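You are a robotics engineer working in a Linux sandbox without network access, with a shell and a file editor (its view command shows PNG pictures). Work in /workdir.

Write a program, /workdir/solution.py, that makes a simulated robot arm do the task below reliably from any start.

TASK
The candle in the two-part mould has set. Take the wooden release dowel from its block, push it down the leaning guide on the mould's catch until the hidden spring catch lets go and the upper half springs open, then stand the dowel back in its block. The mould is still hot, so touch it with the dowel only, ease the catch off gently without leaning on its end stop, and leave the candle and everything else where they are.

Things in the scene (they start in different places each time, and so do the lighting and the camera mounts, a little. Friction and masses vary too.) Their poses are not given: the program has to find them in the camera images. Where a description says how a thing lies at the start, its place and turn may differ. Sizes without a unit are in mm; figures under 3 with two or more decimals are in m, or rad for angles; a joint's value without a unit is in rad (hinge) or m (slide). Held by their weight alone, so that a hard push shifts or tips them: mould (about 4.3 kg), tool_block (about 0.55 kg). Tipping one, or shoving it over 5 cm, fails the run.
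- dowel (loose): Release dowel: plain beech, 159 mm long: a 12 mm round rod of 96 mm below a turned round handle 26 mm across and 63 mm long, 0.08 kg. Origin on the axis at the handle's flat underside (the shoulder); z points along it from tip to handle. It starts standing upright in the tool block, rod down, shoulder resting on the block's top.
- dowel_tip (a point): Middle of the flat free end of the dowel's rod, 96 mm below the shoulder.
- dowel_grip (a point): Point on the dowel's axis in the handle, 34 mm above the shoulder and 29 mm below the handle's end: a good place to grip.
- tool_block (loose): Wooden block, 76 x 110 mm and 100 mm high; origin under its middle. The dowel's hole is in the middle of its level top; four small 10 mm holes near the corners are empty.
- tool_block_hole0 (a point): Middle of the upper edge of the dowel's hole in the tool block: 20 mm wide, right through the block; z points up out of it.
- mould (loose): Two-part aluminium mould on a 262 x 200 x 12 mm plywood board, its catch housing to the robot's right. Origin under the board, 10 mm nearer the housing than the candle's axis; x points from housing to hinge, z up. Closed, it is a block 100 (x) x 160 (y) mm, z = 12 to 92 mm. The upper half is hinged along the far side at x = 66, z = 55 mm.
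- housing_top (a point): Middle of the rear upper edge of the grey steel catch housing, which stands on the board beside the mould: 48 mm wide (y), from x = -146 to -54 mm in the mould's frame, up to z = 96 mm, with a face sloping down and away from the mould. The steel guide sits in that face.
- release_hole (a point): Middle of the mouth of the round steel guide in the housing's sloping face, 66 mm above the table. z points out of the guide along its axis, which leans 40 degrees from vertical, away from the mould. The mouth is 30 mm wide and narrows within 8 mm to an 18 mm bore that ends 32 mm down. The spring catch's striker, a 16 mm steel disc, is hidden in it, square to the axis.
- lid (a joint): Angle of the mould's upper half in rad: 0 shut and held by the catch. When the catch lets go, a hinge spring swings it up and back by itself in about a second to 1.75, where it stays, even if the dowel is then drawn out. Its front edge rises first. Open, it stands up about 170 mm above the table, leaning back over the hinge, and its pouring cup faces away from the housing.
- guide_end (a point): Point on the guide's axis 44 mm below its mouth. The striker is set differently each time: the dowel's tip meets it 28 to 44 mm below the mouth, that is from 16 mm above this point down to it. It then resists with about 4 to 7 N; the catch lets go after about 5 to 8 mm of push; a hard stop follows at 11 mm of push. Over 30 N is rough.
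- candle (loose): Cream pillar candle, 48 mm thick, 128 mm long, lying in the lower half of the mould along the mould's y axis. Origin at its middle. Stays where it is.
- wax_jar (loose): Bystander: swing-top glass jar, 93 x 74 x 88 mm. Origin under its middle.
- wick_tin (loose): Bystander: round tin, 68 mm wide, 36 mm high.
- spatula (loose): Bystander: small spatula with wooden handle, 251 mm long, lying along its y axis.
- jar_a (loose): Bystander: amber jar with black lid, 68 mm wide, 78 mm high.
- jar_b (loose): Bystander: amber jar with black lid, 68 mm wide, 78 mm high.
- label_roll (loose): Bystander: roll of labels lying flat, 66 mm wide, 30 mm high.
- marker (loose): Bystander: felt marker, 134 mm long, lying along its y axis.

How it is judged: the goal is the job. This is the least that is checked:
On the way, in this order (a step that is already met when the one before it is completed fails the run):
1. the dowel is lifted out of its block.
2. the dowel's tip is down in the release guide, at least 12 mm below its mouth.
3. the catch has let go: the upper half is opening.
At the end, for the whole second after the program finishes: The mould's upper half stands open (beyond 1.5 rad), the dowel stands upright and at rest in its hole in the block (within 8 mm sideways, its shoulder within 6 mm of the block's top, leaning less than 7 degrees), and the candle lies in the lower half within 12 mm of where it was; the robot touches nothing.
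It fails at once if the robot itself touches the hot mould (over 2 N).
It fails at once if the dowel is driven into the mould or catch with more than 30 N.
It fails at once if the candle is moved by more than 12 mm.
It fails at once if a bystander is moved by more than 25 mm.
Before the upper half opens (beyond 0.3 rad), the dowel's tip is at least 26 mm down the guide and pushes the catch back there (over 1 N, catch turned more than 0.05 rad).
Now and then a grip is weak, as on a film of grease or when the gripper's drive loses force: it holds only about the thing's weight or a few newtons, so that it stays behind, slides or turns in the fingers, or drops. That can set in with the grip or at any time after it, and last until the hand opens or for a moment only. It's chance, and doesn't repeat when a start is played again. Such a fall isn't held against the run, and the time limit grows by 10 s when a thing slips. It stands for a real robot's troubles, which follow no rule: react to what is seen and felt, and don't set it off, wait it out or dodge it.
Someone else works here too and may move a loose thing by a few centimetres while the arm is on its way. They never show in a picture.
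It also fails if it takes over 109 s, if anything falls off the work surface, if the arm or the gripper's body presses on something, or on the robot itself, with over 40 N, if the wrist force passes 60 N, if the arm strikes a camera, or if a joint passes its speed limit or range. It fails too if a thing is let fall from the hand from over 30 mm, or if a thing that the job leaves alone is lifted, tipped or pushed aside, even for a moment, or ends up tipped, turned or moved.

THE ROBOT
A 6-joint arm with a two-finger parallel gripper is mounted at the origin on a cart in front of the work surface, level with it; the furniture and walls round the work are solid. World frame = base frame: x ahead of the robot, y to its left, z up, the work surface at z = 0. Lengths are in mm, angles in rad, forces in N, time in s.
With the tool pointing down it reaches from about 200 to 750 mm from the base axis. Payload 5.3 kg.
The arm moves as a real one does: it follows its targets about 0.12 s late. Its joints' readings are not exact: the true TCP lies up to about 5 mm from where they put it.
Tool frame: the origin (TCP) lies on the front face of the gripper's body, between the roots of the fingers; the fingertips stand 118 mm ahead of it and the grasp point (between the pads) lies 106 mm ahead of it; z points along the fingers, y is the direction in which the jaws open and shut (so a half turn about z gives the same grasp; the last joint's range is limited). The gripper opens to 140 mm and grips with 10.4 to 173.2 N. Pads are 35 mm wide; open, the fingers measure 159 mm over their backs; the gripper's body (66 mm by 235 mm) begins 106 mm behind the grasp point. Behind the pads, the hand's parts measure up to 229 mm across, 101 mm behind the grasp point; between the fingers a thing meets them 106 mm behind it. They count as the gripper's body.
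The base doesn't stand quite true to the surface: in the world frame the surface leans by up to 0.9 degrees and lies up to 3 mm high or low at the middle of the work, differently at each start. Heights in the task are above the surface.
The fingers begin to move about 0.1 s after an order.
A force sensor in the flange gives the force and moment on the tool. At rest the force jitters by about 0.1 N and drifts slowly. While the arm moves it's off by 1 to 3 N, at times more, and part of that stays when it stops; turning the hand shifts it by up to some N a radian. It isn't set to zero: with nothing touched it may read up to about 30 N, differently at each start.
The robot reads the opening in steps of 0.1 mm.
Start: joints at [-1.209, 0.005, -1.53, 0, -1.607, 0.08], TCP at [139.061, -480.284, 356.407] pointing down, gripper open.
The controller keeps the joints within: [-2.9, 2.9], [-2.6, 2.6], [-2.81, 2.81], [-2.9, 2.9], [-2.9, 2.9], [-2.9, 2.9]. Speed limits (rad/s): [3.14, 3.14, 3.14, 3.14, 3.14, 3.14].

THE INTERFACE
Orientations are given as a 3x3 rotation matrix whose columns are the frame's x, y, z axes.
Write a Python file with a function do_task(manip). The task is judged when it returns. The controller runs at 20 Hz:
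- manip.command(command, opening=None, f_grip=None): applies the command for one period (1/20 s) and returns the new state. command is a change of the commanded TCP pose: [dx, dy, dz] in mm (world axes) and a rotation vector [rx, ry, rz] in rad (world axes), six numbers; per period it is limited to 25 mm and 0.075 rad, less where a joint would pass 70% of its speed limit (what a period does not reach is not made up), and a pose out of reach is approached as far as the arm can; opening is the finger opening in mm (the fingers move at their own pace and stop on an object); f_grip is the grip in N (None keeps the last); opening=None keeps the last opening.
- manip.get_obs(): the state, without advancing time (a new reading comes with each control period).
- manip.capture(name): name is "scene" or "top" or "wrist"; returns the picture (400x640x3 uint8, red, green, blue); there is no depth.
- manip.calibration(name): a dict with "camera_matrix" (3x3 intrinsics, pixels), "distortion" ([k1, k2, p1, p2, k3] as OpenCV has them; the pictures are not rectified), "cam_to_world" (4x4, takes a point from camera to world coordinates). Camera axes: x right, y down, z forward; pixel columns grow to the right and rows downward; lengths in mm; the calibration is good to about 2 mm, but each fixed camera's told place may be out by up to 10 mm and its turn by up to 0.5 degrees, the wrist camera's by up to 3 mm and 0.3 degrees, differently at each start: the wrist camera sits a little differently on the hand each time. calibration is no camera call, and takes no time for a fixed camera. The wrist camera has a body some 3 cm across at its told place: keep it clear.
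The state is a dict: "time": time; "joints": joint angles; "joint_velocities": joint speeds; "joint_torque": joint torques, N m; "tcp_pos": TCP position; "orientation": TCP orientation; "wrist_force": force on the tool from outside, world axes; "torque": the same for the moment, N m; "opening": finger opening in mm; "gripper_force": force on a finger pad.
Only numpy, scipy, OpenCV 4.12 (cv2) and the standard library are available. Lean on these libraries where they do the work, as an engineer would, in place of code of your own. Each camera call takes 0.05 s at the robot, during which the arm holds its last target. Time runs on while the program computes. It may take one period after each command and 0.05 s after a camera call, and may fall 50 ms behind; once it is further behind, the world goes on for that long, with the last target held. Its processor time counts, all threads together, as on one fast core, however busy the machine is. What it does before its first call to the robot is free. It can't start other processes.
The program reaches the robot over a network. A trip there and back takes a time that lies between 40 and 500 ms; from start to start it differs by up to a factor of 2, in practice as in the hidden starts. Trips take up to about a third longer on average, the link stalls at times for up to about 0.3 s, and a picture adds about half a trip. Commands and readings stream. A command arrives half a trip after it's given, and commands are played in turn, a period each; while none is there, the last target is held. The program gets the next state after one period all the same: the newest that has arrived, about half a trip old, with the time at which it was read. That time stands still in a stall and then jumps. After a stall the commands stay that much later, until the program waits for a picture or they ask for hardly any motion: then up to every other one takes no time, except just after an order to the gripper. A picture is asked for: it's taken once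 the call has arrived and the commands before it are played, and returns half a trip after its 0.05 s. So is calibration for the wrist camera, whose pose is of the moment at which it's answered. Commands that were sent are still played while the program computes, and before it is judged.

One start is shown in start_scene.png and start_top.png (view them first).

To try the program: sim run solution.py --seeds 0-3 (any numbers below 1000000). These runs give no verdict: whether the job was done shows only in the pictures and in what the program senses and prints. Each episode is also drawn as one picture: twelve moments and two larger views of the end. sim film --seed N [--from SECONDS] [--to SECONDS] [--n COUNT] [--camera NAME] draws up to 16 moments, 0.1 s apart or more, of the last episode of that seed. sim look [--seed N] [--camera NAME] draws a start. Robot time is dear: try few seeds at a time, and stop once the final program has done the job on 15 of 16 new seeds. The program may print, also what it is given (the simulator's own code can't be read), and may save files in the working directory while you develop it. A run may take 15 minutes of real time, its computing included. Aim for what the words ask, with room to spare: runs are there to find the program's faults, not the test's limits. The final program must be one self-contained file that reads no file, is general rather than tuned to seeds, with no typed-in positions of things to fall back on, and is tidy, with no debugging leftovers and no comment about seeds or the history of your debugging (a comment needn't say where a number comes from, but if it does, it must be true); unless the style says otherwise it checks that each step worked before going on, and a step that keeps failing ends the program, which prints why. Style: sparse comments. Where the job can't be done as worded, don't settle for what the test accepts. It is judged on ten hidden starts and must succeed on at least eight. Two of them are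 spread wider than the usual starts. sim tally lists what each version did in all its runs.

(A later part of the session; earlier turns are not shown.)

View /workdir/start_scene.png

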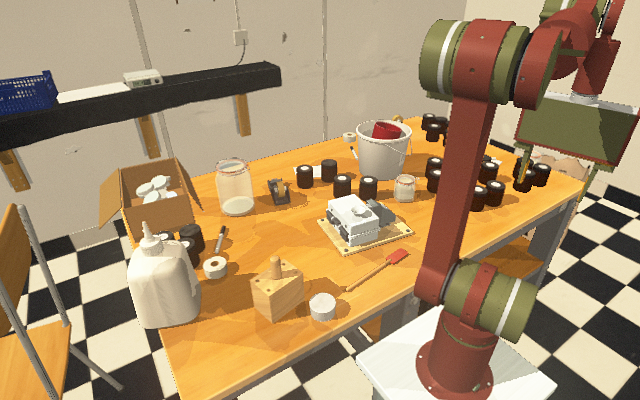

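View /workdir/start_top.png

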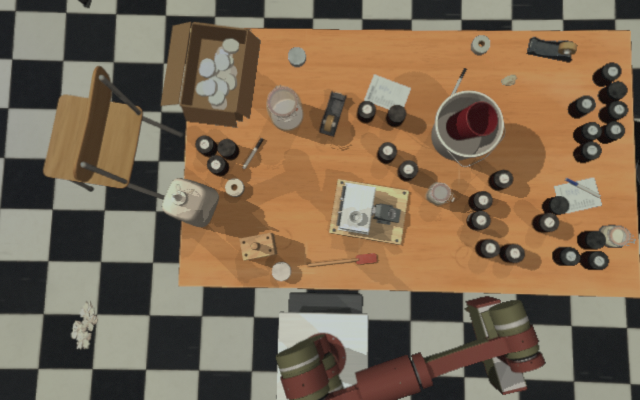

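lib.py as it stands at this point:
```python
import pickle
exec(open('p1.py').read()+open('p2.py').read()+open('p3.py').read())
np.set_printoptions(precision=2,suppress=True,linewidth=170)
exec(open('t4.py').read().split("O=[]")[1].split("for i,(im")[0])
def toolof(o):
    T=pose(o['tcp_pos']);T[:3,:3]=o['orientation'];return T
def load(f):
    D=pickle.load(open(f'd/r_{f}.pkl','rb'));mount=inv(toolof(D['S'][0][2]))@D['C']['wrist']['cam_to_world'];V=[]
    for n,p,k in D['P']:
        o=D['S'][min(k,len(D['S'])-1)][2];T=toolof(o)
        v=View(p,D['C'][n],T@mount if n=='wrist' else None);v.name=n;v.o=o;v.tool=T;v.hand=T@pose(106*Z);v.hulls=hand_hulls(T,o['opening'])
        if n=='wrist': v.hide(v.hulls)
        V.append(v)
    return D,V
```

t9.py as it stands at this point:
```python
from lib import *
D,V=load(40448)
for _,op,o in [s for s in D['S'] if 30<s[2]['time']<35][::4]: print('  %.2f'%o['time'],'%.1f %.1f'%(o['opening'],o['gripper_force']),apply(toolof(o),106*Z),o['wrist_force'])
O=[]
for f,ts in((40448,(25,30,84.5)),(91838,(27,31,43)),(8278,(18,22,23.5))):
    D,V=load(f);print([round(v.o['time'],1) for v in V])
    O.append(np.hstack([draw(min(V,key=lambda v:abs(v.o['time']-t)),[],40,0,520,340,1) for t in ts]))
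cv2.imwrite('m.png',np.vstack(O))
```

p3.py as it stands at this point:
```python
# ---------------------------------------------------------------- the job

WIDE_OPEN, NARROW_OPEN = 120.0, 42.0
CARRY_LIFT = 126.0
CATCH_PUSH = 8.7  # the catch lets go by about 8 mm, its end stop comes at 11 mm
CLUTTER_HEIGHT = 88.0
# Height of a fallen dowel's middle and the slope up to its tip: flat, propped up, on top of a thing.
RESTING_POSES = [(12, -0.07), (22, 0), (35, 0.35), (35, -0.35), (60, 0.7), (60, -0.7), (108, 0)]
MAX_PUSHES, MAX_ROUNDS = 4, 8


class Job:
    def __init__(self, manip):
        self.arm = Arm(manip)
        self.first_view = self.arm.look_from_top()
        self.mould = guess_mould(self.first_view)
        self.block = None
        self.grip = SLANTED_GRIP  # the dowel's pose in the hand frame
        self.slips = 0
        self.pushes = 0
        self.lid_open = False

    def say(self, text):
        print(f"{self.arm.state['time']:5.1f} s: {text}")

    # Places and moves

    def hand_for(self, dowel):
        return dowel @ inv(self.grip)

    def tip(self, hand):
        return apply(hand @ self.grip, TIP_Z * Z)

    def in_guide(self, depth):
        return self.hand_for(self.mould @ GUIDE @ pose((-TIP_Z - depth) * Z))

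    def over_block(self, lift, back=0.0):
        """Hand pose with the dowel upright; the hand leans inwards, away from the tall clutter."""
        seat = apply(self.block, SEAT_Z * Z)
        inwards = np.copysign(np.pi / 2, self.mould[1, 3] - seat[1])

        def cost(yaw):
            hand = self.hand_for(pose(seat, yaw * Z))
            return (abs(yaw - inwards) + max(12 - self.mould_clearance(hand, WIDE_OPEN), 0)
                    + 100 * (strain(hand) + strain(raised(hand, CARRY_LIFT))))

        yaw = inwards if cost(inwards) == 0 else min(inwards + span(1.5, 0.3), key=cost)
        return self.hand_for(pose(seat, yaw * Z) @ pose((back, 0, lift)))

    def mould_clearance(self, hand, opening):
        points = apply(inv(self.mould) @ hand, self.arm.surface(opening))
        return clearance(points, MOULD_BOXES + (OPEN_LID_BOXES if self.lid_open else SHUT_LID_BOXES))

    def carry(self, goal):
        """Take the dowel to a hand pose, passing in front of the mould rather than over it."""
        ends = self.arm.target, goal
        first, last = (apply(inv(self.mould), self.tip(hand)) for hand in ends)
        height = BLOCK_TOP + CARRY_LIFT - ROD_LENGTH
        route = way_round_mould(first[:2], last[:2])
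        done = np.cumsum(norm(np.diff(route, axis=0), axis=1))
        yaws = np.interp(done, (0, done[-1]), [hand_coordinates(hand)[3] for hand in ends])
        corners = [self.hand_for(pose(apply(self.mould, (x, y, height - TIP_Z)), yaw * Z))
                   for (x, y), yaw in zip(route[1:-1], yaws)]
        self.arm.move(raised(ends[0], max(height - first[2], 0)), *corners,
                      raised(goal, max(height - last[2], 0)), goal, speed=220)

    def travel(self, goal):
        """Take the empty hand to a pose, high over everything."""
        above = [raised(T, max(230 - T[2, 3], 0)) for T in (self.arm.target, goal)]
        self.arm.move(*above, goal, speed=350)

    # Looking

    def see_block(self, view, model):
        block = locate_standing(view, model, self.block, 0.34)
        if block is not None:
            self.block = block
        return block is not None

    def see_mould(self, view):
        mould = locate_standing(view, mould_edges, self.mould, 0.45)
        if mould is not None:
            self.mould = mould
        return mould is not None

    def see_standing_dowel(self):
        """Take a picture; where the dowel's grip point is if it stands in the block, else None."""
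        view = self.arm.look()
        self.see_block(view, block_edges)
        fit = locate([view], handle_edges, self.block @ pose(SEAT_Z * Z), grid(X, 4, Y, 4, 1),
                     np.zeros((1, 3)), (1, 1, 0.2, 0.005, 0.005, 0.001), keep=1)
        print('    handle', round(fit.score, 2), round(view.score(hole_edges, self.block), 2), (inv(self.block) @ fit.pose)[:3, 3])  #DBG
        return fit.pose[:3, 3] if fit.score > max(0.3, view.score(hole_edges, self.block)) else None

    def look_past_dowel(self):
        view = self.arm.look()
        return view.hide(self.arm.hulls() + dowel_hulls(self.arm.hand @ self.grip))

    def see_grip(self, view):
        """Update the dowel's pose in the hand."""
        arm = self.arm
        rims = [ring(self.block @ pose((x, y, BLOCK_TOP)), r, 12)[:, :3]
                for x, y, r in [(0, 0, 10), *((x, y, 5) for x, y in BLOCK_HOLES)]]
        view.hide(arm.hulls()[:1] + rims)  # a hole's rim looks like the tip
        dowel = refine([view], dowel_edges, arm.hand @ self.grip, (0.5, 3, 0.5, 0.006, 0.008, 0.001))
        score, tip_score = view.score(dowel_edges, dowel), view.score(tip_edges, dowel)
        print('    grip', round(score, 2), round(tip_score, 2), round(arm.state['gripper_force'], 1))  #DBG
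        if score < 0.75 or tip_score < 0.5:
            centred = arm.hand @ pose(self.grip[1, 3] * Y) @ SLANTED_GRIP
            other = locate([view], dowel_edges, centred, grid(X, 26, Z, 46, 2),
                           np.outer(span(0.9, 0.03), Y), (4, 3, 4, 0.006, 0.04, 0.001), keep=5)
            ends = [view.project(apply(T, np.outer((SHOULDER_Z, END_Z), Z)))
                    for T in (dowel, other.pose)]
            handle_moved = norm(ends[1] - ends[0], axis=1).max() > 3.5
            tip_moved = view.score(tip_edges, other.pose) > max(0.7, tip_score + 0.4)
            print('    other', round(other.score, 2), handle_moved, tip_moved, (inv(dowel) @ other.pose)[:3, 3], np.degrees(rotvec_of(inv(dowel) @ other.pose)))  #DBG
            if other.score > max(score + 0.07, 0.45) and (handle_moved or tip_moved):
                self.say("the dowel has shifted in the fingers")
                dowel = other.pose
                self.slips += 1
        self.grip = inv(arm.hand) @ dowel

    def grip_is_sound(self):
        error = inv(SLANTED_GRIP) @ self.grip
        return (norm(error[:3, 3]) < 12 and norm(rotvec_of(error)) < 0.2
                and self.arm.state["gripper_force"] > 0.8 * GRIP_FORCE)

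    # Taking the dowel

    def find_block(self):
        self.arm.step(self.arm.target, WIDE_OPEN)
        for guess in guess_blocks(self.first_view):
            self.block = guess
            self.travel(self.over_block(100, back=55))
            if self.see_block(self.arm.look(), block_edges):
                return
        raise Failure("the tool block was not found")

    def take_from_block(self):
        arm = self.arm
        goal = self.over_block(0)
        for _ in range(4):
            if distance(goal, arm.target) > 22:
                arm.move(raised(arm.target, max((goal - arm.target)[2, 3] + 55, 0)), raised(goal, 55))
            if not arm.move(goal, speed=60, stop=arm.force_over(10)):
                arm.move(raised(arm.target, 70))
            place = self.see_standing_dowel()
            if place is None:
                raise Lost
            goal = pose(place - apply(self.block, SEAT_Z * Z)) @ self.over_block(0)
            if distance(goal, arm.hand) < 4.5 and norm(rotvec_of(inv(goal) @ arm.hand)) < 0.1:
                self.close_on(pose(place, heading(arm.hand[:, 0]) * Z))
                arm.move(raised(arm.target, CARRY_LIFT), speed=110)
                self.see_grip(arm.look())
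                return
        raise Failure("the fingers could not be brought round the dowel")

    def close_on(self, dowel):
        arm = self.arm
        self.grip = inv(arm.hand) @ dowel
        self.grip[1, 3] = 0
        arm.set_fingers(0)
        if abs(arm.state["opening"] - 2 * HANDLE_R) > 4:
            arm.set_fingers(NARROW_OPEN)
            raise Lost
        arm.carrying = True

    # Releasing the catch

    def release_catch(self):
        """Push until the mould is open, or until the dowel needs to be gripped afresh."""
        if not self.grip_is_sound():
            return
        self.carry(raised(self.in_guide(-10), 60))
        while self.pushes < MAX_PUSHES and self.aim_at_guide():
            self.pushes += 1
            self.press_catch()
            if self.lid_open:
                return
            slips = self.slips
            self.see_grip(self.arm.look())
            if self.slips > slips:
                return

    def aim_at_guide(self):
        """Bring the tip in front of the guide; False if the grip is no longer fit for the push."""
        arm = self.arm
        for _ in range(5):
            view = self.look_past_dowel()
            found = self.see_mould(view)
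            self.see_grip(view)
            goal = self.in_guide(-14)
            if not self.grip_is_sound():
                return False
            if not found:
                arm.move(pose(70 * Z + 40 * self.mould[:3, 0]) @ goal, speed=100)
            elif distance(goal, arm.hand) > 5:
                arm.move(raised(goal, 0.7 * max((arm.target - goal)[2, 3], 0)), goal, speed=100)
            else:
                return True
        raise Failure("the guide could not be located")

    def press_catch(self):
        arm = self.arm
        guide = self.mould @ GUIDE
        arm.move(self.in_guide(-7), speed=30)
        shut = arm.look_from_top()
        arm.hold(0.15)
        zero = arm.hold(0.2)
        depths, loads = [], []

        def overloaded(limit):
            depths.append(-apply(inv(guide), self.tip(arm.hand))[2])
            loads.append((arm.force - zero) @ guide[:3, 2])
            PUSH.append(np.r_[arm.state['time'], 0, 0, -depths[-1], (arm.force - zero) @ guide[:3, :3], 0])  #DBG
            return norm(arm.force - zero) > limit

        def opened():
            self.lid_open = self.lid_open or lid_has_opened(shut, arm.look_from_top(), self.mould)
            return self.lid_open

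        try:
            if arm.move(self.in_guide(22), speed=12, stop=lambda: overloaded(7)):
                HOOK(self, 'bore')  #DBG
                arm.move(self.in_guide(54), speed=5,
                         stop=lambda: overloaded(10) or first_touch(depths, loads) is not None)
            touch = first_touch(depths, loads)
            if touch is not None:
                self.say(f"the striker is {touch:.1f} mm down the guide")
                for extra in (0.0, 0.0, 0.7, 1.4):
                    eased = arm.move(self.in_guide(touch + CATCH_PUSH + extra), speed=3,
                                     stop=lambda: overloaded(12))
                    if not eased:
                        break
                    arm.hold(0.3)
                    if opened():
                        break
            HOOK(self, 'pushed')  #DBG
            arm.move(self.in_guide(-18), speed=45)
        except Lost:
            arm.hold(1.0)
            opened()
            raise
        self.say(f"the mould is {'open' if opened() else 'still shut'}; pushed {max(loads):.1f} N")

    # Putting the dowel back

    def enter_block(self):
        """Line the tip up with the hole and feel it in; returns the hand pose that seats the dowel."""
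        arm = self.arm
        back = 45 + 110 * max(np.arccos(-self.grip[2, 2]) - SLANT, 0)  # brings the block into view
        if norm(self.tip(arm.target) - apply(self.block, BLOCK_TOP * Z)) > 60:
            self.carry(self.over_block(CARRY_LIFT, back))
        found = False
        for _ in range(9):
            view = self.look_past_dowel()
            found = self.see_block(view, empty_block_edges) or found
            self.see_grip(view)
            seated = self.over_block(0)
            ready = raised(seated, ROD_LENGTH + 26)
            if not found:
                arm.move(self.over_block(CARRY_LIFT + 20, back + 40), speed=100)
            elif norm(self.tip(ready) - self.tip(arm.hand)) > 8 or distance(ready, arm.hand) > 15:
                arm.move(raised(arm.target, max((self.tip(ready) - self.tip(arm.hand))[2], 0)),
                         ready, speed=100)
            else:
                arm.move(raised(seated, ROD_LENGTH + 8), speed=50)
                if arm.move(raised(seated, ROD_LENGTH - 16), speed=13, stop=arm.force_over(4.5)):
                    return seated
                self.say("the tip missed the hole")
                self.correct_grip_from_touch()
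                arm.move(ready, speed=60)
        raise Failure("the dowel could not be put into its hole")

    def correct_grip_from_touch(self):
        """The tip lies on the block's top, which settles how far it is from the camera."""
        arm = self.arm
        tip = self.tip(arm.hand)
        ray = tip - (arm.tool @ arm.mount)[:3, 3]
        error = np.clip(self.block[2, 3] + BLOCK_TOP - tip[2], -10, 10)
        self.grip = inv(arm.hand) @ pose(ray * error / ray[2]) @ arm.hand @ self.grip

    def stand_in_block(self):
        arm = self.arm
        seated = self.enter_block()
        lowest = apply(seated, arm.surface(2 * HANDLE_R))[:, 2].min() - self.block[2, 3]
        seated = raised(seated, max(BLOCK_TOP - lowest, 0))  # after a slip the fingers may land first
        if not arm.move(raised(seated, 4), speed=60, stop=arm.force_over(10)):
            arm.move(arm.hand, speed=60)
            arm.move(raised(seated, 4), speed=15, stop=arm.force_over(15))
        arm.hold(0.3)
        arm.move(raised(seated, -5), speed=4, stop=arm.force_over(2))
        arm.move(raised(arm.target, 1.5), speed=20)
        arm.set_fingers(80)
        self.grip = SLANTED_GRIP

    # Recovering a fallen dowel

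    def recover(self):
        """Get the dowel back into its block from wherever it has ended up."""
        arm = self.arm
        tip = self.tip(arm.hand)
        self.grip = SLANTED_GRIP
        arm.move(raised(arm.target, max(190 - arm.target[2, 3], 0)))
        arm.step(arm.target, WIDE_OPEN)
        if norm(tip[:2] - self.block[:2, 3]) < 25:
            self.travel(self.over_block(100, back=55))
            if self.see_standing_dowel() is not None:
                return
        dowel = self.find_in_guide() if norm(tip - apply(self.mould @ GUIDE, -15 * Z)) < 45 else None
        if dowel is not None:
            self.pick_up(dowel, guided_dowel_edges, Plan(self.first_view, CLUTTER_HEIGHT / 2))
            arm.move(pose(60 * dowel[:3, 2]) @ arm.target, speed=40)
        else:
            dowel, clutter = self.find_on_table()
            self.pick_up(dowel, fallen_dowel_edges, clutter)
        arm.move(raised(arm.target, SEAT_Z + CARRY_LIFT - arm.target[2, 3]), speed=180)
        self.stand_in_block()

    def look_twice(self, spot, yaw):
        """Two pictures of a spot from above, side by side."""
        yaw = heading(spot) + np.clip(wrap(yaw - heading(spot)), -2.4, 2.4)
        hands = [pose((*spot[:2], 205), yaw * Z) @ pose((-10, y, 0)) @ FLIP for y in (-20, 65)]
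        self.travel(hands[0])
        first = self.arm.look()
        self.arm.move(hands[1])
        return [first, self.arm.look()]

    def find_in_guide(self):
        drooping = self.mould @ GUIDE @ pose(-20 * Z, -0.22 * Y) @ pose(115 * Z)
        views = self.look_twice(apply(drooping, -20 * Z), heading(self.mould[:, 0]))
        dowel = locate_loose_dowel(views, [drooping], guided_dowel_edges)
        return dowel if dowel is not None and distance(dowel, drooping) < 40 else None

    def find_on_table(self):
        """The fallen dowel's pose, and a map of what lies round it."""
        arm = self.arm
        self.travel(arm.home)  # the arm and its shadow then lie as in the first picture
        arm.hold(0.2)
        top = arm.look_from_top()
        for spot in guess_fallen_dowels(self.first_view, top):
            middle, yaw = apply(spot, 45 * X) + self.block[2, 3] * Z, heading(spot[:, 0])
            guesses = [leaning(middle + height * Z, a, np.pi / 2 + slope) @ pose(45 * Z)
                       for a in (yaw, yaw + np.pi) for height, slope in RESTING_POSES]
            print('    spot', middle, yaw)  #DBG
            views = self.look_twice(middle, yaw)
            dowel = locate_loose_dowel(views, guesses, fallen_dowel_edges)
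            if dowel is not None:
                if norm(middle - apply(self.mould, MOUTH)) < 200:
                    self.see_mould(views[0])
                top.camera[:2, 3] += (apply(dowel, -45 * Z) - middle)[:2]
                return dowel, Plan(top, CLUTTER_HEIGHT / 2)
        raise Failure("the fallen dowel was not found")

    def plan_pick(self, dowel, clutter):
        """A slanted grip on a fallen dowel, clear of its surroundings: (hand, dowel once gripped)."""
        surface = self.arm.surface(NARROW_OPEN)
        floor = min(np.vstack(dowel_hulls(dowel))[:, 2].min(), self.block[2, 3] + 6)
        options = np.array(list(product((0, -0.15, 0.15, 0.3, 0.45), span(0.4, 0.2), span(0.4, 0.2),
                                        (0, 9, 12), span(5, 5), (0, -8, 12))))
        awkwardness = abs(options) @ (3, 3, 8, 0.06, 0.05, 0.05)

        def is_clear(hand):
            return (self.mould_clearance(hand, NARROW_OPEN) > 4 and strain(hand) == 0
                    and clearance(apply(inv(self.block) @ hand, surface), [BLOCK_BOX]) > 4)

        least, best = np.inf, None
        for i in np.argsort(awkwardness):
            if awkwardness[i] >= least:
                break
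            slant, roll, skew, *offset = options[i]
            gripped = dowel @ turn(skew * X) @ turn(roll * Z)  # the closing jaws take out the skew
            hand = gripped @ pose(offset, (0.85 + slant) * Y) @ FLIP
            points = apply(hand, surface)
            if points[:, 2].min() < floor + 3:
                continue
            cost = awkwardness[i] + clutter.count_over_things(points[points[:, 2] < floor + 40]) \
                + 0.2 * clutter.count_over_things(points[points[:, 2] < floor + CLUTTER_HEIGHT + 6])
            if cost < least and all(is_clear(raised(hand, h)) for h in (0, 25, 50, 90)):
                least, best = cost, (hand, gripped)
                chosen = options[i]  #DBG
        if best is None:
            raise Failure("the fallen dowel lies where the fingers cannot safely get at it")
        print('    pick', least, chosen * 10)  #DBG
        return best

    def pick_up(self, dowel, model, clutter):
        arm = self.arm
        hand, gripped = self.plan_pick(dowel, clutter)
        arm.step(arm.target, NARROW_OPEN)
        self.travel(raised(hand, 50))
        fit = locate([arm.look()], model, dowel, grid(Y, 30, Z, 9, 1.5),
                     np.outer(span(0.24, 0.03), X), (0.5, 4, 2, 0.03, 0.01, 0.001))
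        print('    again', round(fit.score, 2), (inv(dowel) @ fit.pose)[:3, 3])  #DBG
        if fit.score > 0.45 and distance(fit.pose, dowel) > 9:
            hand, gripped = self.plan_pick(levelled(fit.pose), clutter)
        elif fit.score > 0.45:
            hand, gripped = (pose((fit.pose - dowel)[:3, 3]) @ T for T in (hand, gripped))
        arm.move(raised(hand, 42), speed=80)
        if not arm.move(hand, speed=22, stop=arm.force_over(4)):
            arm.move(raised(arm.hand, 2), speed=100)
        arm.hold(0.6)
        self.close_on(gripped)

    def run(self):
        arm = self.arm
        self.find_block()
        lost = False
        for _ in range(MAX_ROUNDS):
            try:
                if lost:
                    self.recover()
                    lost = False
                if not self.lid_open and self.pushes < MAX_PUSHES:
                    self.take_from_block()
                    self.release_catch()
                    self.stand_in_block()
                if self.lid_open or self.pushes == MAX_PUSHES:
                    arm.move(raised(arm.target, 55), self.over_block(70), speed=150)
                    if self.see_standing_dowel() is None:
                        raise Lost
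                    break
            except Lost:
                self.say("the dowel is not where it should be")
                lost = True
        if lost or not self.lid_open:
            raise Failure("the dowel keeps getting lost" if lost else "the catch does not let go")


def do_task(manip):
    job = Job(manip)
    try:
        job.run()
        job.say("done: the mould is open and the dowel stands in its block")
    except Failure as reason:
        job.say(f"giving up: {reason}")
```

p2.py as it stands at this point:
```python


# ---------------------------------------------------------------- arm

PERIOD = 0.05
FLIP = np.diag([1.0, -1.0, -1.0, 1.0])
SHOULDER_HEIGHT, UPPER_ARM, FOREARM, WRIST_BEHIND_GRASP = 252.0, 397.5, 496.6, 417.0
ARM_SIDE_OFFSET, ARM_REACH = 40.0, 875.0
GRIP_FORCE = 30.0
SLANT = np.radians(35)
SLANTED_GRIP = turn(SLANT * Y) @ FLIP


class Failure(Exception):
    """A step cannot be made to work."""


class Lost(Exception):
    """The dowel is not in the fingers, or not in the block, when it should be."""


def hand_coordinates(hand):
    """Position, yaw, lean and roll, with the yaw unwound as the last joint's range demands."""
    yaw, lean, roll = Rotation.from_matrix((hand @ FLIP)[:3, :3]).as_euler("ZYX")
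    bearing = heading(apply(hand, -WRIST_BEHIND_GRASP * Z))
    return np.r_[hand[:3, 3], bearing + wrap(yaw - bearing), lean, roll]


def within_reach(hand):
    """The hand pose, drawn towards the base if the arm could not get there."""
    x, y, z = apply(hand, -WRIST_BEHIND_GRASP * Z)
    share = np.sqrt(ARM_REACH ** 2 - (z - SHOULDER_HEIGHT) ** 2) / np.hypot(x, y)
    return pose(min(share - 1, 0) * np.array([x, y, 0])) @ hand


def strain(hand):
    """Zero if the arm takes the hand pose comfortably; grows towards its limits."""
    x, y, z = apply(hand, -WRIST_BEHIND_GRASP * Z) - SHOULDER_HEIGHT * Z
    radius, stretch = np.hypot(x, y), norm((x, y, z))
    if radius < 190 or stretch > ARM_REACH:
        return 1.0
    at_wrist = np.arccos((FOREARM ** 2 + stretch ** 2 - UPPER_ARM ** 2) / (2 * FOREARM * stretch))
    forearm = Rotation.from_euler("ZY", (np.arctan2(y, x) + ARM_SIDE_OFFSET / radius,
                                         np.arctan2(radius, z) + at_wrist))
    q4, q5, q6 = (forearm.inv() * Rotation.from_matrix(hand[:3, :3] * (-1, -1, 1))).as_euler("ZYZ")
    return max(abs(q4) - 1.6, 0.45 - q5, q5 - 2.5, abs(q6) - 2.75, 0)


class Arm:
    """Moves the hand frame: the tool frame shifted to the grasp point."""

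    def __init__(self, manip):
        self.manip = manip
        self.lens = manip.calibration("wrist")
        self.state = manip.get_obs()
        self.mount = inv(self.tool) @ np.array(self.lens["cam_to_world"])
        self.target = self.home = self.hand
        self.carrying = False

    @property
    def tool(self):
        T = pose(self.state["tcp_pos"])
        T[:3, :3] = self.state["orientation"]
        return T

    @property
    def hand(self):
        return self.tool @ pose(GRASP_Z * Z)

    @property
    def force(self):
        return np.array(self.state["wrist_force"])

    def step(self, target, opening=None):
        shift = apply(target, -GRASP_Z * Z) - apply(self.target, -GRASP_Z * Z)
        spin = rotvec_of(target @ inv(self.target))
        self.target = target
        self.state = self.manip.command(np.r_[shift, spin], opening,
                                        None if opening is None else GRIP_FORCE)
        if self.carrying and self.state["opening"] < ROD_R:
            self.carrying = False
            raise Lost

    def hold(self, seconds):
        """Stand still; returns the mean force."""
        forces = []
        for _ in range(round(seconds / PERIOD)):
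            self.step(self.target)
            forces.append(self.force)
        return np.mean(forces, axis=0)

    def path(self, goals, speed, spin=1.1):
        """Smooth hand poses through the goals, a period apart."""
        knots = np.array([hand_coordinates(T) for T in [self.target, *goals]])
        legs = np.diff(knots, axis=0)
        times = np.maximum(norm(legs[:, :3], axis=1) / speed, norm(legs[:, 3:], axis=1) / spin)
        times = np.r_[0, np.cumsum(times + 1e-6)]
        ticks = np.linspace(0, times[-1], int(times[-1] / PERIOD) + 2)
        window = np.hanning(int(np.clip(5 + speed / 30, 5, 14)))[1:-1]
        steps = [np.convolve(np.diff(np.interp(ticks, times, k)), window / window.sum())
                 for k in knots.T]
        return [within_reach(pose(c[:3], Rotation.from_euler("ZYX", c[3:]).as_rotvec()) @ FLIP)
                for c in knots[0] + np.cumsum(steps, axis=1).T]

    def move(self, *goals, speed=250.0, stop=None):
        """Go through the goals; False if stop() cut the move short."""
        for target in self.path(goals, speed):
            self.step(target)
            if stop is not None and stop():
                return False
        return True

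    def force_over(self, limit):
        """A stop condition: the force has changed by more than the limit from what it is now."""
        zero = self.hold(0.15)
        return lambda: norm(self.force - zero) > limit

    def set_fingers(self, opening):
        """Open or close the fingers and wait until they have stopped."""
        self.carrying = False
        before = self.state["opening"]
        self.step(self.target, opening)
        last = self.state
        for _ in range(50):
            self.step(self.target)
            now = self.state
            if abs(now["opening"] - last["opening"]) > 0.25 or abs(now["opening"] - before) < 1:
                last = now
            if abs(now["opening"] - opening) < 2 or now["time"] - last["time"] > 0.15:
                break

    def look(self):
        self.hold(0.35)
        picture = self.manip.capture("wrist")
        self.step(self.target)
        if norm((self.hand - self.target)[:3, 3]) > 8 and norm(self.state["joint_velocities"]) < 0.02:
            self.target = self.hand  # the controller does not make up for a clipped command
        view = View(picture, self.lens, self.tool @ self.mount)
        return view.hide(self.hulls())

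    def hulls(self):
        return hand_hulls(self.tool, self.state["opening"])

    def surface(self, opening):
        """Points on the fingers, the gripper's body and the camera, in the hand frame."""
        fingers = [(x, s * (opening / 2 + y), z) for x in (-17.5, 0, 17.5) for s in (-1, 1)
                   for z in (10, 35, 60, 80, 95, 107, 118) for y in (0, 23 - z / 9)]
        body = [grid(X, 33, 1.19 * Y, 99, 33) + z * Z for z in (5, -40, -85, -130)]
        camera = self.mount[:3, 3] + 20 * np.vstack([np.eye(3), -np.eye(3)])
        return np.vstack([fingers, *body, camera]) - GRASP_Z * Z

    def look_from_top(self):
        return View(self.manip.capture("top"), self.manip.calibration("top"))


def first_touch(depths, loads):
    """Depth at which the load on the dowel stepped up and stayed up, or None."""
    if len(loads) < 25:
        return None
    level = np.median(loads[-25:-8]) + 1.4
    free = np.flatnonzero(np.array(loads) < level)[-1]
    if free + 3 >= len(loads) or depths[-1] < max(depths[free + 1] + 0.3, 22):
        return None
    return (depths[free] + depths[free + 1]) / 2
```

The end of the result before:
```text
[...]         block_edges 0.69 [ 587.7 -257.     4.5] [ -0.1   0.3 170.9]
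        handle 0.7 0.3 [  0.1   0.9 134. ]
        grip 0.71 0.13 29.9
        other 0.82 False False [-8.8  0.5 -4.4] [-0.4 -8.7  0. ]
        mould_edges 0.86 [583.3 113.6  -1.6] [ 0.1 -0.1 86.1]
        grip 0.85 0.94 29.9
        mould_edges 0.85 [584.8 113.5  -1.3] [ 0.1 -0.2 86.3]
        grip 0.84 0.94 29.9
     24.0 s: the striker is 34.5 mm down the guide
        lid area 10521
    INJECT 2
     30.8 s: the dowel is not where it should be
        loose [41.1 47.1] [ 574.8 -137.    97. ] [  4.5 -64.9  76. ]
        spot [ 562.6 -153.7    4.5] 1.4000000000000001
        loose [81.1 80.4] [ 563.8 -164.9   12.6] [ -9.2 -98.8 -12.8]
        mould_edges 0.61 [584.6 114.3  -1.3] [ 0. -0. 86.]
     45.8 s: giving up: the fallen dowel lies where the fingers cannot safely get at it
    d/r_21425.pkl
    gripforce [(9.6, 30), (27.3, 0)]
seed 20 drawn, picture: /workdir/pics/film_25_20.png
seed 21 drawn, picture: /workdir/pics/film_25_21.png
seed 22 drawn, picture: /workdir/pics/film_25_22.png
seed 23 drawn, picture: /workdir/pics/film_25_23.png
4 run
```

```bash
cd /workdir; cat > t9.py <<'E'
from lib import *
D,V=load(94072)
for _,op,o in [s for s in D['S'] if 55<s[2]['time']<62][::5]: print('  %.2f'%o['time'],'%.1f %.1f'%(o['opening'],o['gripper_force']),apply(toolof(o),106*Z),o['wrist_force'],o['joints'])
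O=[]
for f,ts in((94072,(53,55.2,59)),(21425,(32,42,45))):
    D,V=load(f);print([round(v.o['time'],1) for v in V])
    O.append(np.hstack([draw(min(V,key=lambda v:abs(v.o['time']-t)),[],40,0,520,340,1) for t in ts]))
cv2.imwrite('m.png',np.vstack(O))
E
python3 t9.py
```

View /workdir/m.png

View /workdir/pics/film_25_21.png

```text
  55.19 25.2 30.0 [ 605.2  -193.19  257.78] [-5.27  1.08  0.49] [ 0.34  0.52 -1.63 -1.15 -1.7  -0.93]
  55.70 25.2 30.0 [ 605.19 -193.22  257.79] [-5.43  1.27  0.35] [ 0.34  0.52 -1.63 -1.15 -1.7  -0.93]
  55.95 25.2 30.0 [ 606.48 -193.01  256.89] [-5.7   1.49 -1.11] [ 0.34  0.52 -1.63 -1.15 -1.69 -0.93]
  56.18 25.2 30.0 [ 606.19 -192.38  247.3 ] [-5.55  1.08  0.46] [ 0.34  0.51 -1.63 -1.13 -1.68 -0.93]
  56.47 25.2 30.0 [ 605.61 -191.69  240.61] [-5.89  1.02  0.3 ] [ 0.34  0.51 -1.63 -1.12 -1.67 -0.92]
  56.72 25.2 30.0 [ 605.58 -191.56  239.63] [-5.44  0.41  0.53] [ 0.34  0.51 -1.63 -1.12 -1.67 -0.92]
  56.97 25.2 30.0 [ 605.44 -191.59  238.12] [-5.73  1.22  0.48] [ 0.34  0.51 -1.63 -1.12 -1.66 -0.91]
  57.22 25.2 30.0 [ 605.56 -191.61  234.23] [-5.36  0.72  0.21] [ 0.34  0.52 -1.64 -1.12 -1.66 -0.91]
  57.45 25.2 30.0 [ 605.34 -191.65  230.08] [-5.36  0.58 10.14] [ 0.34  0.52 -1.64 -1.12 -1.66 -0.9 ]
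  57.69 25.2 30.0 [ 605.36 -191.73  229.34] [-6.59  0.58 26.32] [ 0.34  0.53 -1.64 -1.12 -1.66 -0.9 ]
  57.92 25.2 30.0 [ 605.36 -191.75  229.13] [-6.41  0.52 27.42] [ 0.34  0.53 -1.64 -1.12 -1.66 -0.9 ]
  58.22 25.2 30.0 [ 605.38 -191.61  231.64] [-5.06  0.41 -1.46] [ 0.34  0.52 -1.64 -1.12 -1.66 -0.92]
  58.44 25.2 30.0 [ 604.57 -191.37  248.2 ] [-5.47  1.07  0.06] [ 0.34  0.5  -1.63 -1.12 -1.67 -0.94]
  59.35 25.2 30.0 [ 605.42 -191.42  257.98] [-5.31  1.02 -0.36] [ 0.34  0.49 -1.62 -1.12 -1.68 -0.95]
  59.58 25.2 30.0 [ 605.42 -191.44  258.01] [-5.23  0.92 -0.17] [ 0.34  0.49 -1.62 -1.12 -1.68 -0.95]
  59.85 25.2 30.0 [ 605.05 -192.65  258.01] [-5.25  1.29  0.35] [ 0.34  0.49 -1.62 -1.12 -1.68 -0.95]
  60.11 25.2 30.0 [ 606.65 -193.84  248.52] [-5.07  1.59  0.66] [ 0.34  0.5  -1.63 -1.12 -1.66 -0.93]
  60.36 25.2 30.0 [ 605.52 -193.98  241.43] [-5.06  0.61  0.97] [ 0.33  0.5  -1.63 -1.11 -1.66 -0.93]
  60.60 25.2 30.0 [ 605.28 -193.97  237.62] [-4.98  1.14  0.29] [ 0.33  0.51 -1.63 -1.11 -1.66 -0.92]
  60.86 25.2 30.0 [ 605.2  -193.97  234.2 ] [-5.14  1.43  0.87] [ 0.33  0.51 -1.64 -1.11 -1.65 -0.92]
  61.07 25.2 30.0 [ 605.19 -193.98  231.48] [-5.05  1.22  0.34] [ 0.33  0.51 -1.64 -1.11 -1.65 -0.91]
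  61.33 25.2 30.0 [ 605.06 -194.08  229.62] [-5.62  0.57 12.17] [ 0.33  0.52 -1.64 -1.11 -1.65 -0.91]
  61.61 25.2 30.0 [ 605.13 -194.04  224.29] [-5.29  0.56  0.46] [ 0.33  0.52 -1.64 -1.11 -1.65 -0.9 ]
  61.84 25.2 30.0 [ 605.13 -194.06  223.87] [-4.96  0.68  0.67] [ 0.33  0.52 -1.64 -1.11 -1.65 -0.91]
[0.9, 5.0, 8.1, 11.4, 13.7, 15.5, 16.4, 24.5, 30.7, 32.5, 36.4, 40.2, 42.0, 44.4, 52.9, 55.2, 59.1, 63.2, 67.1, 70.9, 74.8, 78.6, 82.5]
[1.2, 5.5, 8.7, 12.3, 14.6, 16.6, 17.7, 26.8, 33.2, 35.2, 39.6, 43.8, 45.8]
```

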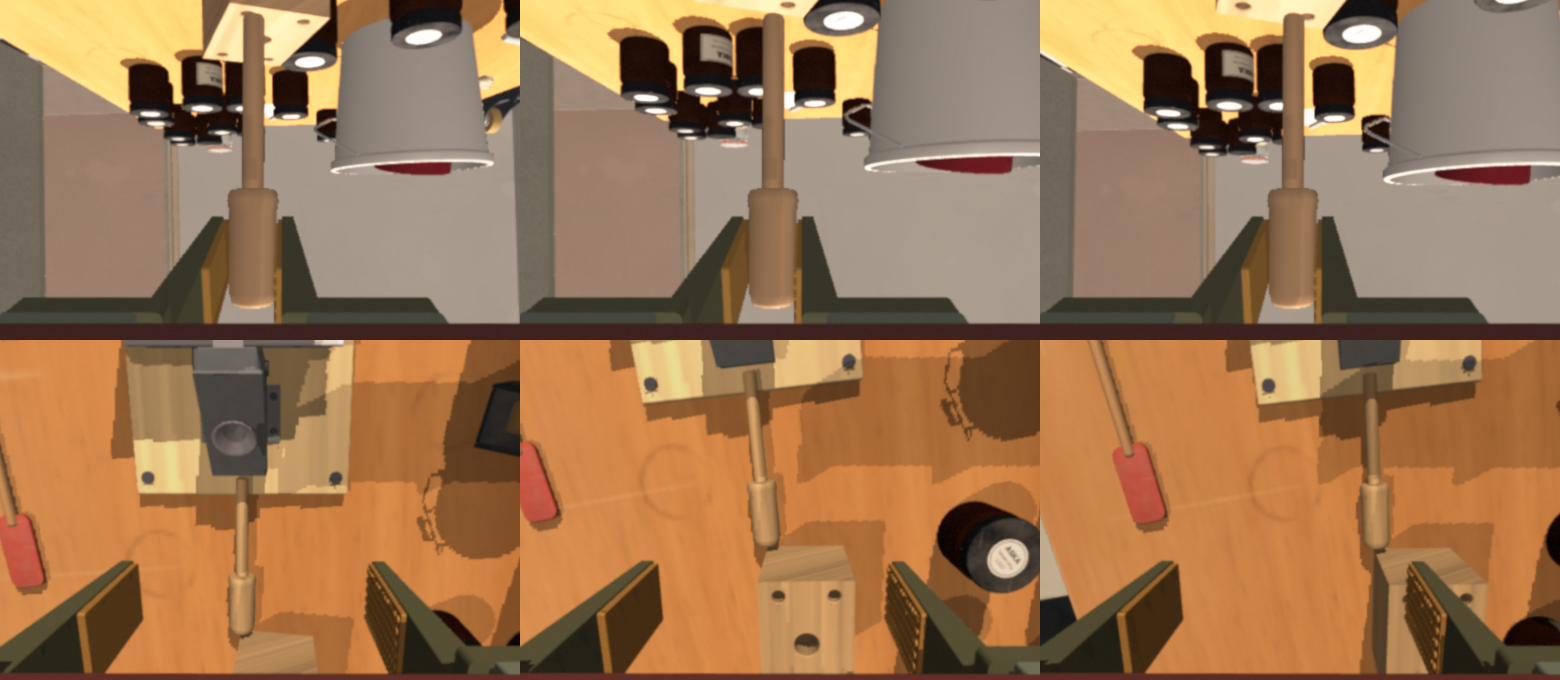

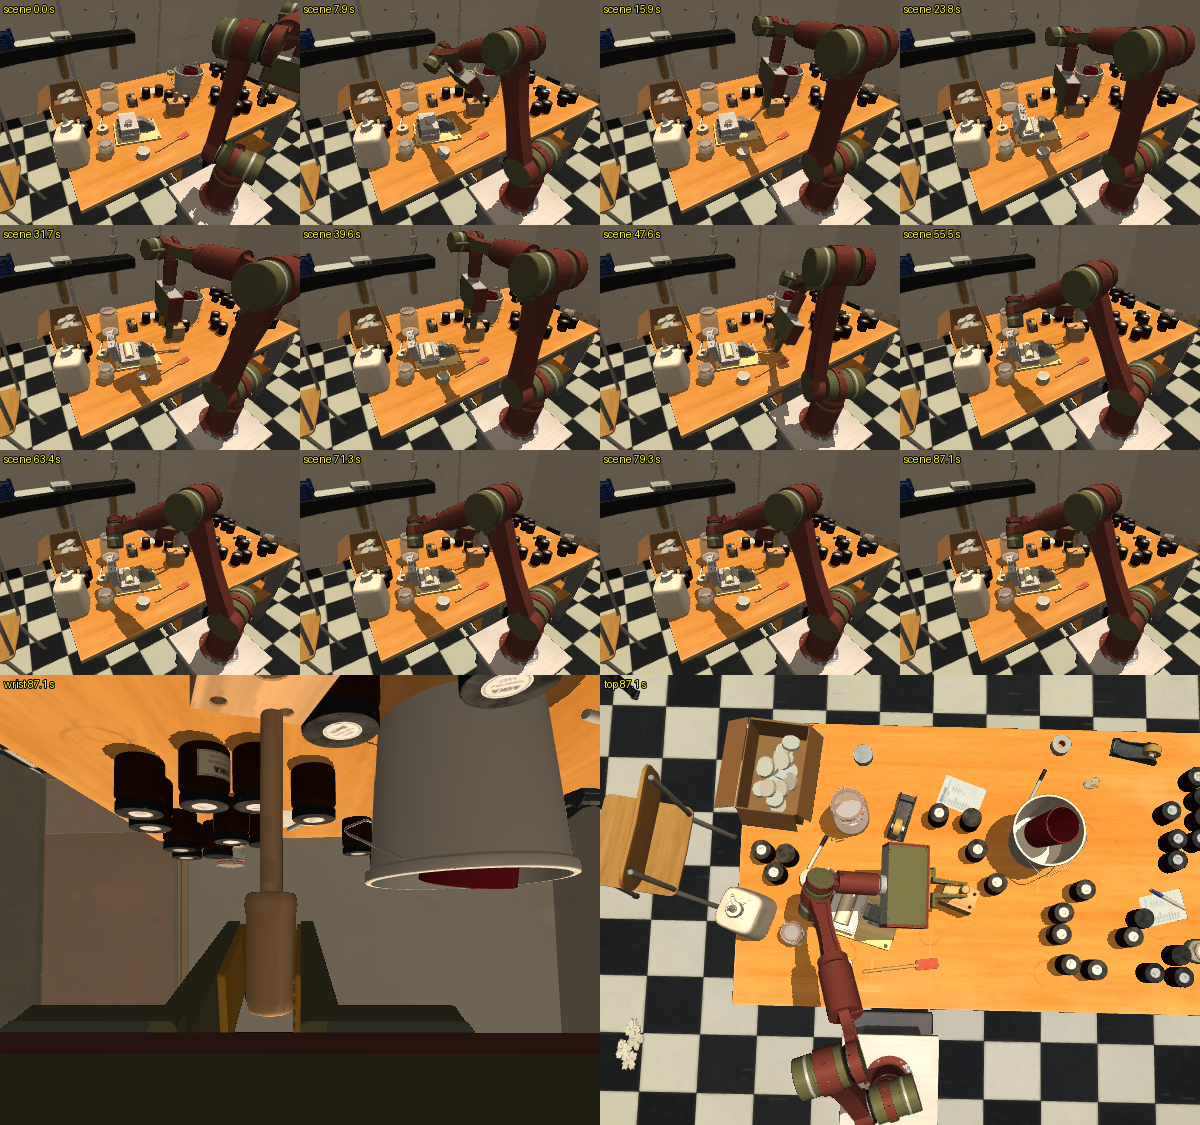

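```bash
cd /workdir; python3 - <<'E'
def rep(a,b):
    global s
    assert a in s,a
    s=s.replace(a,b)
s=open('p3.py').read()
a=s.index("    def enter_block");b=s.index("    # Recovering")
s=s[:a]+'''    def aim_at_block(self):
        """Bring the tip over the hole; returns the hand pose that would seat the dowel."""
        arm = self.arm
        back = 60 + 110 * max(np.arccos(-self.grip[2, 2]) - SLANT, 0)  # brings the block into view
        if norm((self.tip(arm.target) - self.block[:3, 3])[:2]) > 40:
            self.carry(self.over_block(CARRY_LIFT, back))
        found = False
        for _ in range(6):
            view = self.look_past_dowel()
            found = self.see_block(view, empty_block_edges) or found
            self.see_grip(view)
            ready = self.over_block(CLEAR_LIFT)
            error = self.tip(ready) - self.tip(arm.hand)
            if found and norm(error) < 14 and distance(ready, arm.hand) < 18:
                return raised(ready, -CLEAR_LIFT)
            arm.move(raised(arm.target, max(error[2], 0)),
                     ready if found else self.over_block(CARRY_LIFT, back + 20), speed=130)
        raise Failure("the tip could not be lined up with the block's hole")

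    def lower_into_block(self, seated):
        """Feel the tip into the hole and the shoulder down on to the block; False if it is held up."""
        arm = self.arm
        arm.move(raised(seated, ROD_LENGTH + 7), speed=50)
        blocked = arm.force_over(4.5)
        if not arm.move(raised(seated, ROD_LENGTH - 13), speed=10, stop=blocked):
            arm.hold(0.7)
            if blocked():
                return False
        fingers = apply(inv(self.block) @ seated, arm.surface(2 * HANDLE_R))[:, 2].min()
        seated = raised(seated, max(BLOCK_TOP - fingers, 0))  # after a slip they may land first
        jammed = arm.force_over(10)
        if not arm.move(raised(seated, 4), speed=60, stop=lambda: jammed() or arm.faltered):
            arm.move(arm.hand, speed=100)
            arm.hold(0.6)
            arm.move(raised(seated, 4), speed=15, stop=arm.force_over(6))
        arm.hold(0.3)
        arm.move(raised(seated, -5), speed=4, stop=arm.force_over(2))
        return distance(arm.hand, seated) < 12

    def stand_in_block(self):
        arm = self.arm
        for aside in (0, -5, 5, -10, 10):  # the tip's distance from the camera is the least certain
            seated = self.aim_at_block()
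            seated = pose(aside * (seated @ self.grip)[:3, 0]) @ seated
            if self.lower_into_block(seated):
                arm.move(raised(arm.target, 1.5), speed=20)
                arm.set_fingers(80)
                self.grip = SLANTED_GRIP
                return
            self.say("the dowel did not go into its hole")
            arm.move(raised(seated, CLEAR_LIFT), speed=70)
        raise Failure("the dowel could not be put into its hole")

'''+s[b:]
rep("CARRY_LIFT = 126.0","CLEAR_LIFT, CARRY_LIFT = 124.0, 146.0  # heights of the dowel above its seat")
rep("arm.move(raised(arm.target, CARRY_LIFT), speed=110)","arm.move(raised(arm.target, CLEAR_LIFT), speed=110)")
rep("self.in_guide(22), speed=12, stop=lambda: overloaded(7)","self.in_guide(22), speed=8, stop=lambda: overloaded(5.5)")
rep("overloaded(10)","overloaded(11)");rep("overloaded(12)","overloaded(11)")
rep("self.block[:2, 3]) < 25","self.block[:2, 3]) < 80")
open('p3.py','w').write(s)
s=open('p2.py').read()
rep("        self.carrying = False\n\n    @property","        self.carrying = False\n        self.faltered = False  # the grip force has dipped since the last picture\n\n    @property")
rep('''        if self.carrying and self.state["opening"]''','''        self.faltered |= self.state["gripper_force"] < 0.8 * GRIP_FORCE
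        if self.carrying and self.state["opening"]''')
rep('''capture("wrist")
''','''capture("wrist")
        self.faltered = False
''')
rep("norm((self.hand - self.target)[:3, 3]) > 8","distance(self.hand, self.target) > 3")
rep('''        return np.vstack([fingers, *body, camera])''','''        wrist = [grid(X, 90, Y, 90, 45) + z * Z for z in (-260, -310, -360)]
        return np.vstack([fingers, *body, camera, *wrist])''')
rep("the gripper's body and the camera,","the gripper's body, the camera and the wrist,")
rep("level = np.median(loads[-25:-8]) + 1.4","level = min(np.median(loads[-25:-8]), np.median(loads) + 1.5) + 1.4")
open('p2.py','w').write(s)
s=open('p3.py').read()
rep('''        return (norm(error[:3, 3]) < 12 and norm(rotvec_of(error)) < 0.2
                and self.arm.state["gripper_force"] > 0.8 * GRIP_FORCE)''','''        return norm(error[:3, 3]) < 12 and norm(rotvec_of(error)) < 0.2 and not self.arm.faltered''')
open('p3.py','w').write(s)
E
cat > t10.py <<'E'
from lib import *
import glob
E=[]
for f in glob.glob('d/r_*.pkl'):
    D=pickle.load(open(f,'rb'));c=np.cumsum([s[0][:3] for s in D['S']],0)+D['S'][0][2]['tcp_pos']
    E+=[(norm(c[k]-D['S'][k][2]['tcp_pos']),norm(D['S'][k][2]['joint_velocities'])*100) for n,p,k in D['P'] if n=='wrist' and k<len(c)]
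print(np.percentile(E,[50,90,99,100],axis=0))
E
python3 t10.py
cat > inj4.py <<'E'
# a nearly slack grip during the first push
_st={}
def HOOK(job,where):
    arm=job.arm
    if where=='bore' and 'a' not in _st:
        _st['a']=1
        for op in np.arange(25.3,26.3,.1):
            arm.step(arm.target,op);arm.hold(.7);print('INJECT',round(op,1),round(arm.state['gripper_force'],1))
            if arm.state['gripper_force']<1.6: break
    if where=='pushed' and 'b' not in _st:
        _st['b']=1;arm.step(arm.target,0);arm.hold(.3)
E
cat p1.py p2.py p3.py tail.py inj4.py > dev.py; sim run dev.py --seeds 24-25;  cat p1.py p2.py p3.py tail.py inj2.py > dev.py; sim run dev.py --seeds 26-27
```

```text
[[0.57 0.22]
 [0.94 0.62]
 [2.3  1.27]
 [3.85 1.62]]
seed 24: stopped at 109.01 s: out of time (109.01 s, 0.64 s of it while the program computed)
  peaks (forces smoothed over 0.04 s; joint_speed as a share of its limit): {'wrist_N': 11.3, 'joint_speed': 0.49}
  printed:
        block_edges 0.83 [544.7 243.9   1.5] [ -0.3  -0.4 155.6]
        block_edges 0.76 [543.9 243.3   0.9] [ -0.3  -0.4 155.6]
        handle 0.93 0.22 [ -0.1   0.9 133.9]
        grip 0.84 0.97 29.9
        mould_edges 0.86 [516.  -25.9  -7.8] [ 0.  -0.2 90.7]
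        grip 0.87 0.87 29.9
        mould_edges 0.91 [515.9 -26.2  -6.5] [-0.1 -0.3 90.8]
        grip 0.86 0.91 29.9
    INJECT 25.3 12.9
    INJECT 25.4 9.5
    INJECT 25.5 7.2
    INJECT 25.6 5.1
    INJECT 25.7 3.2
    INJECT 25.8 1.2
     31.0 s: the striker is 34.3 mm down the guide
        lid area 0
        lid area 0
        lid area 0
        lid area 0
        lid area 0
     38.4 s: the dowel is not where it should be
        loose [77.8 79.9] [ 517.7 -221.6  110.8] [  0.8 -79.6  60.5]
        pick 0.2 [0. 0. 0. 0. 0. 0.]
        again 0.8 [ 0.  -0.4 -0.3]
        empty_block_edges 0.9 [546.3 242.8   3.2] [ -0.2  -0.3 155.6]
        grip 0.69 0.1 30.0
        other 0.83 False False [-4.6  0.3 -0.8] [-0.2 -3.8 -0. ]
        empty_block_edges 0.6 [544.6 241.7   3.3] [ -0.1  -0.  156.3]
        grip 0.74 0.93 30.0
        other 0.86 False False [-5.3  0.5 -0.7] [-0.2 -2.6 -0. ]
        block_edges 0.74 [545.4 242.1   2.6] [ -0.6  -0.5 155.7]
        handle 0.94 0.32 [ -0.4  -0.7 134.1]
        grip 0.72 0.97 30.0
        other 0.83 True False [ 0.7 -0.  -3. ] [0.1 1.3 0.1]
     73.1 s: the dowel has shifted in the fingers
        mould_edges 0.87 [515.9 -26.   -7.7] [-0.1 -0.2 90.7]
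        grip 0.85 0.89 30.0
        mould_edges 0.9 [516.1 -26.1  -6.7] [-0.1 -0.3 90.7]
        grip 0.85 0.88 30.0
     88.3 s: the striker is 34.8 mm down the guide
        lid area 9351
     92.5 s: the mould is open; pushed 6.3 N
        empty_block_edges 0.9 [545.8 242.3   2.2] [ -0.2  -0.3 155.5]
        grip 0.83 0.97 30.0
        empty_block_edges 0.86 [545.1 240.7   1.4] [ -0.2  -0.1 155.7]
        grip 0.85 0.97 30.0
    d/r_82239.pkl
    gripforce [(8.7, 8), (8.8, 30), (23.7, 16), (23.7, 13), (37.3, 22), (37.4, 2), (49.5, 30), (68.1, 0), (70.5, 14), (70.6, 30), (106.9, 0)]
seed 25: ran (91.17 s, 0.59 s of it while the program computed)
  peaks (forces smoothed over 0.04 s; joint_speed as a share of its limit): {'wrist_N': 11.28, 'joint_speed': 0.28}
  printed:
        block_edges 0.73 [ 408.8 -310.7    1.7] [ 0.   0.3 17.8]
        block_edges 0.66 [ 408.9 -310.4    2.6] [ 0.1  0.4 17.7]
        handle 0.73 0.13 [  0.6   0.4 134. ]
        grip 0.85 0.95 30.0
        mould_edges 0.88 [599.8  88.4  -5. ] [  0.3   0.2 107.9]
        grip 0.85 0.84 30.0
        mould_edges 0.85 [599.7  88.4  -4.6] [  0.2   0.2 107.9]
        grip 0.85 0.86 30.0
    INJECT 25.3 12.3
    INJECT 25.4 9.5
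    INJECT 25.5 6.7
    INJECT 25.6 4.1
    INJECT 25.7 1.6
     29.0 s: the striker is 30.5 mm down the guide
        lid area 0
        lid area 0
        lid area 0
        lid area 9
        lid area 9
     37.2 s: the mould is still shut; pushed 3.7 N
        grip 0.24 0.26 30.0
        other 0.84 True True [-7.7  1.1  6.7] [-0.2 -1.   0. ]
     39.0 s: the dowel has shifted in the fingers
        empty_block_edges 0.85 [ 408.5 -309.4    2.7] [ 0.   0.2 18.1]
        grip 0.78 0.8 30.0
        empty_block_edges 0.88 [ 409.2 -309.7    2.3] [ 0.1  0.2 17.5]
        grip 0.79 0.86 30.0
        block_edges 0.65 [ 408.7 -311.     2.4] [ 0.1  0.4 17.5]
        handle 0.72 0.05 [  2.6   3.3 134.1]
        grip 0.82 0.74 30.0
        mould_edges 0.86 [599.8  88.2  -5.5] [  0.2   0.2 107.8]
        grip 0.85 0.94 30.0
        mould_edges 0.85 [599.8  88.3  -4.4] [  0.1   0.3 107.9]
        grip 0.83 0.89 30.0
     70.9 s: the striker is 31.4 mm down the guide
        lid area 9243
     74.6 s: the mould is open; pushed 6.6 N
        empty_block_edges 0.87 [ 408.5 -309.6    2.5] [ 0.   0.3 17.9]
        grip 0.8 0.83 30.0
        empty_block_edges 0.88 [ 409.6 -310.     1.9] [ 0.   0.2 17.5]
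        grip 0.83 0.93 30.0
        block_edges 0.69 [ 409.  -310.2    2.4] [ 0.1  0.3 17.5]
        handle 0.77 0.04 [  1.8  -0.6 134. ]
     89.5 s: done: the mould is open and the dowel stands in its block
    d/r_49133.pkl
    gripforce [(9.7, 30), (23.3, 13), (35.9, 28), (52.3, 0), (55.0, 30), (87.2, 0)]
seed 24 drawn, picture: /workdir/pics/film_27_24.png
seed 25 drawn, picture: /workdir/pics/film_27_25.png
2 run
seed 26: stopped at 47.54 s: the force at the wrist passed 60 N (47.54 s, 0.58 s of it while the program computed)
  peaks (forces smoothed over 0.04 s; joint_speed as a share of its limit): {'wrist_N': 60.68, 'joint_speed': 0.65}
  printed:
        block_edges 0.76 [542.8 299.9  -1.6] [ 0.2 -0.1 26.3]
        block_edges 0.79 [541.8 298.8  -2.4] [ 0.2 -0.  26.3]
        handle 0.94 0.21 [ -0.3  -0.8 134. ]
        grip 0.91 0.97 10.3
        empty_block_edges 0.89 [542.2 299.5  -2.3] [ 0.1 -0.1 26.2]
        grip 0.91 0.97 10.4
        block_edges 0.75 [541.9 298.6  -2. ] [ 0.2 -0.  26.2]
        handle 0.94 0.39 [  0.1   0.2 134.1]
        grip 0.89 0.97 30.0
     32.4 s: the dowel is not where it should be
        spot [335.4 115.1  -2. ] 1.1
        loose [80.7 83.3] [326.3  67.   11. ] [-38.8 -91.   14.9]
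        pick 0.4 [0. 0. 0. 0. 0. 0.]
        again 0.8 [-0.  -1.8 -1.8]
    d/r_12618.pkl
    gripforce [(8.5, 30), (9.2, 15), (9.2, 11), (25.0, 0), (27.3, 30), (31.6, 0), (47.4, 13)]
seed 27: ran (65.09 s, 1.48 s of it while the program computed)
  peaks (forces smoothed over 0.04 s; joint_speed as a share of its limit): {'wrist_N': 22.65, 'joint_speed': 0.58}
  printed:
        block_edges 0.87 [361.2 321.5   2.1] [ -0.1  -0.1 179.2]
        block_edges 0.63 [361.1 321.    1.1] [ -0.2  -0.3 179. ]
        handle 0.8 0.11 [  0.4   1.2 134.2]
        grip 0.72 0.31 29.9
        other 0.73 False False [-0.9  0.1 -0.6] [-0. -0. -0.]
     13.6 s: the dowel is not where it should be
        spot [418.8 -43.2   1.1] 1.8
        loose [87.1 86.6] [426.6 -82.3  12. ] [ 18.9 -98.1   5.3]
        mould_edges 0.87 [578.9  64.9  -3.1] [ 0.1 -0.1 83.1]
        pick 0.79 [ 0.  0.  0. 90. 50.  0.]
        again 0.86 [0.2 1.  1.9]
        empty_block_edges 0.82 [360.7 321.4   1.8] [  0.   -0.1 179. ]
        grip 0.12 -0.47 29.8
        other 0.62 True False [-15.1  -1.  -11.8] [-0.1 15.8  0. ]
     36.8 s: the dowel has shifted in the fingers
        empty_block_edges 0.72 [360.1 320.8   0.5] [ -0.   -0.1 179.2]
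        grip 0.42 -0.14 29.8
        other 0.75 True False [18.6 -2.4 15.8] [-0.1 -4.4 -0. ]
     38.6 s: the dowel has shifted in the fingers
        empty_block_edges 0.67 [359.9 321.4   1.4] [  0.   -0.1 179.1]
        grip 0.63 -0.08 29.8
        other 0.76 False False [-2.2  0.1 -1. ] [-0.1 -2.5 -0. ]
     42.9 s: the dowel did not go into its hole
        empty_block_edges 0.68 [360.2 321.3   1.8] [  0.   -0.1 179.1]
        grip 0.63 -0.04 29.8
        other 0.8 False False [-5.7  0.1 -2.6] [-0.2 -7.2 -0.1]
     47.4 s: the dowel did not go into its hole
        empty_block_edges 0.61 [360.1 321.5   1.7] [  0.   -0.  179.1]
        grip 0.63 -0.04 29.8
        other 0.79 False False [-6.5  0.1 -3. ] [-0.1 -8.  -0.1]
     52.0 s: the dowel did not go into its hole
        empty_block_edges 0.76 [360.2 321.2   1.9] [  0.   -0.1 179.1]
        grip 0.73 0.08 29.8
        other 0.79 False False [-4.   0.  -1.9] [-0.1 -4.4 -0. ]
     56.8 s: the dowel did not go into its hole
        empty_block_edges 0.62 [360.1 321.6   1.5] [ -0.   -0.  179.1]
        grip 0.63 -0.04 29.8
        other 0.75 True False [-8.5 -0.2 -3.7] [  0.1 -13.4  -0.1]
     58.3 s: the dowel has shifted in the fingers
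        empty_block_edges 0.58 [360.1 321.9   0.8] [  0.   -0.1 178.9]
        grip 0.56 -0.03 29.8
        other 0.63 False False [ 0.7 -0.1  0.1] [0.1 3.1 0. ]
     62.8 s: the dowel did not go into its hole
     63.5 s: giving up: the dowel could not be put into its hole
    d/r_6674.pkl
    gripforce [(8.3, 30), (8.5, 17), (9.0, 30), (12.8, 0), (30.1, 30)]
seed 26 drawn, picture: /workdir/pics/film_29_26.png
seed 27 drawn, picture: /workdir/pics/film_29_27.png
2 run
```

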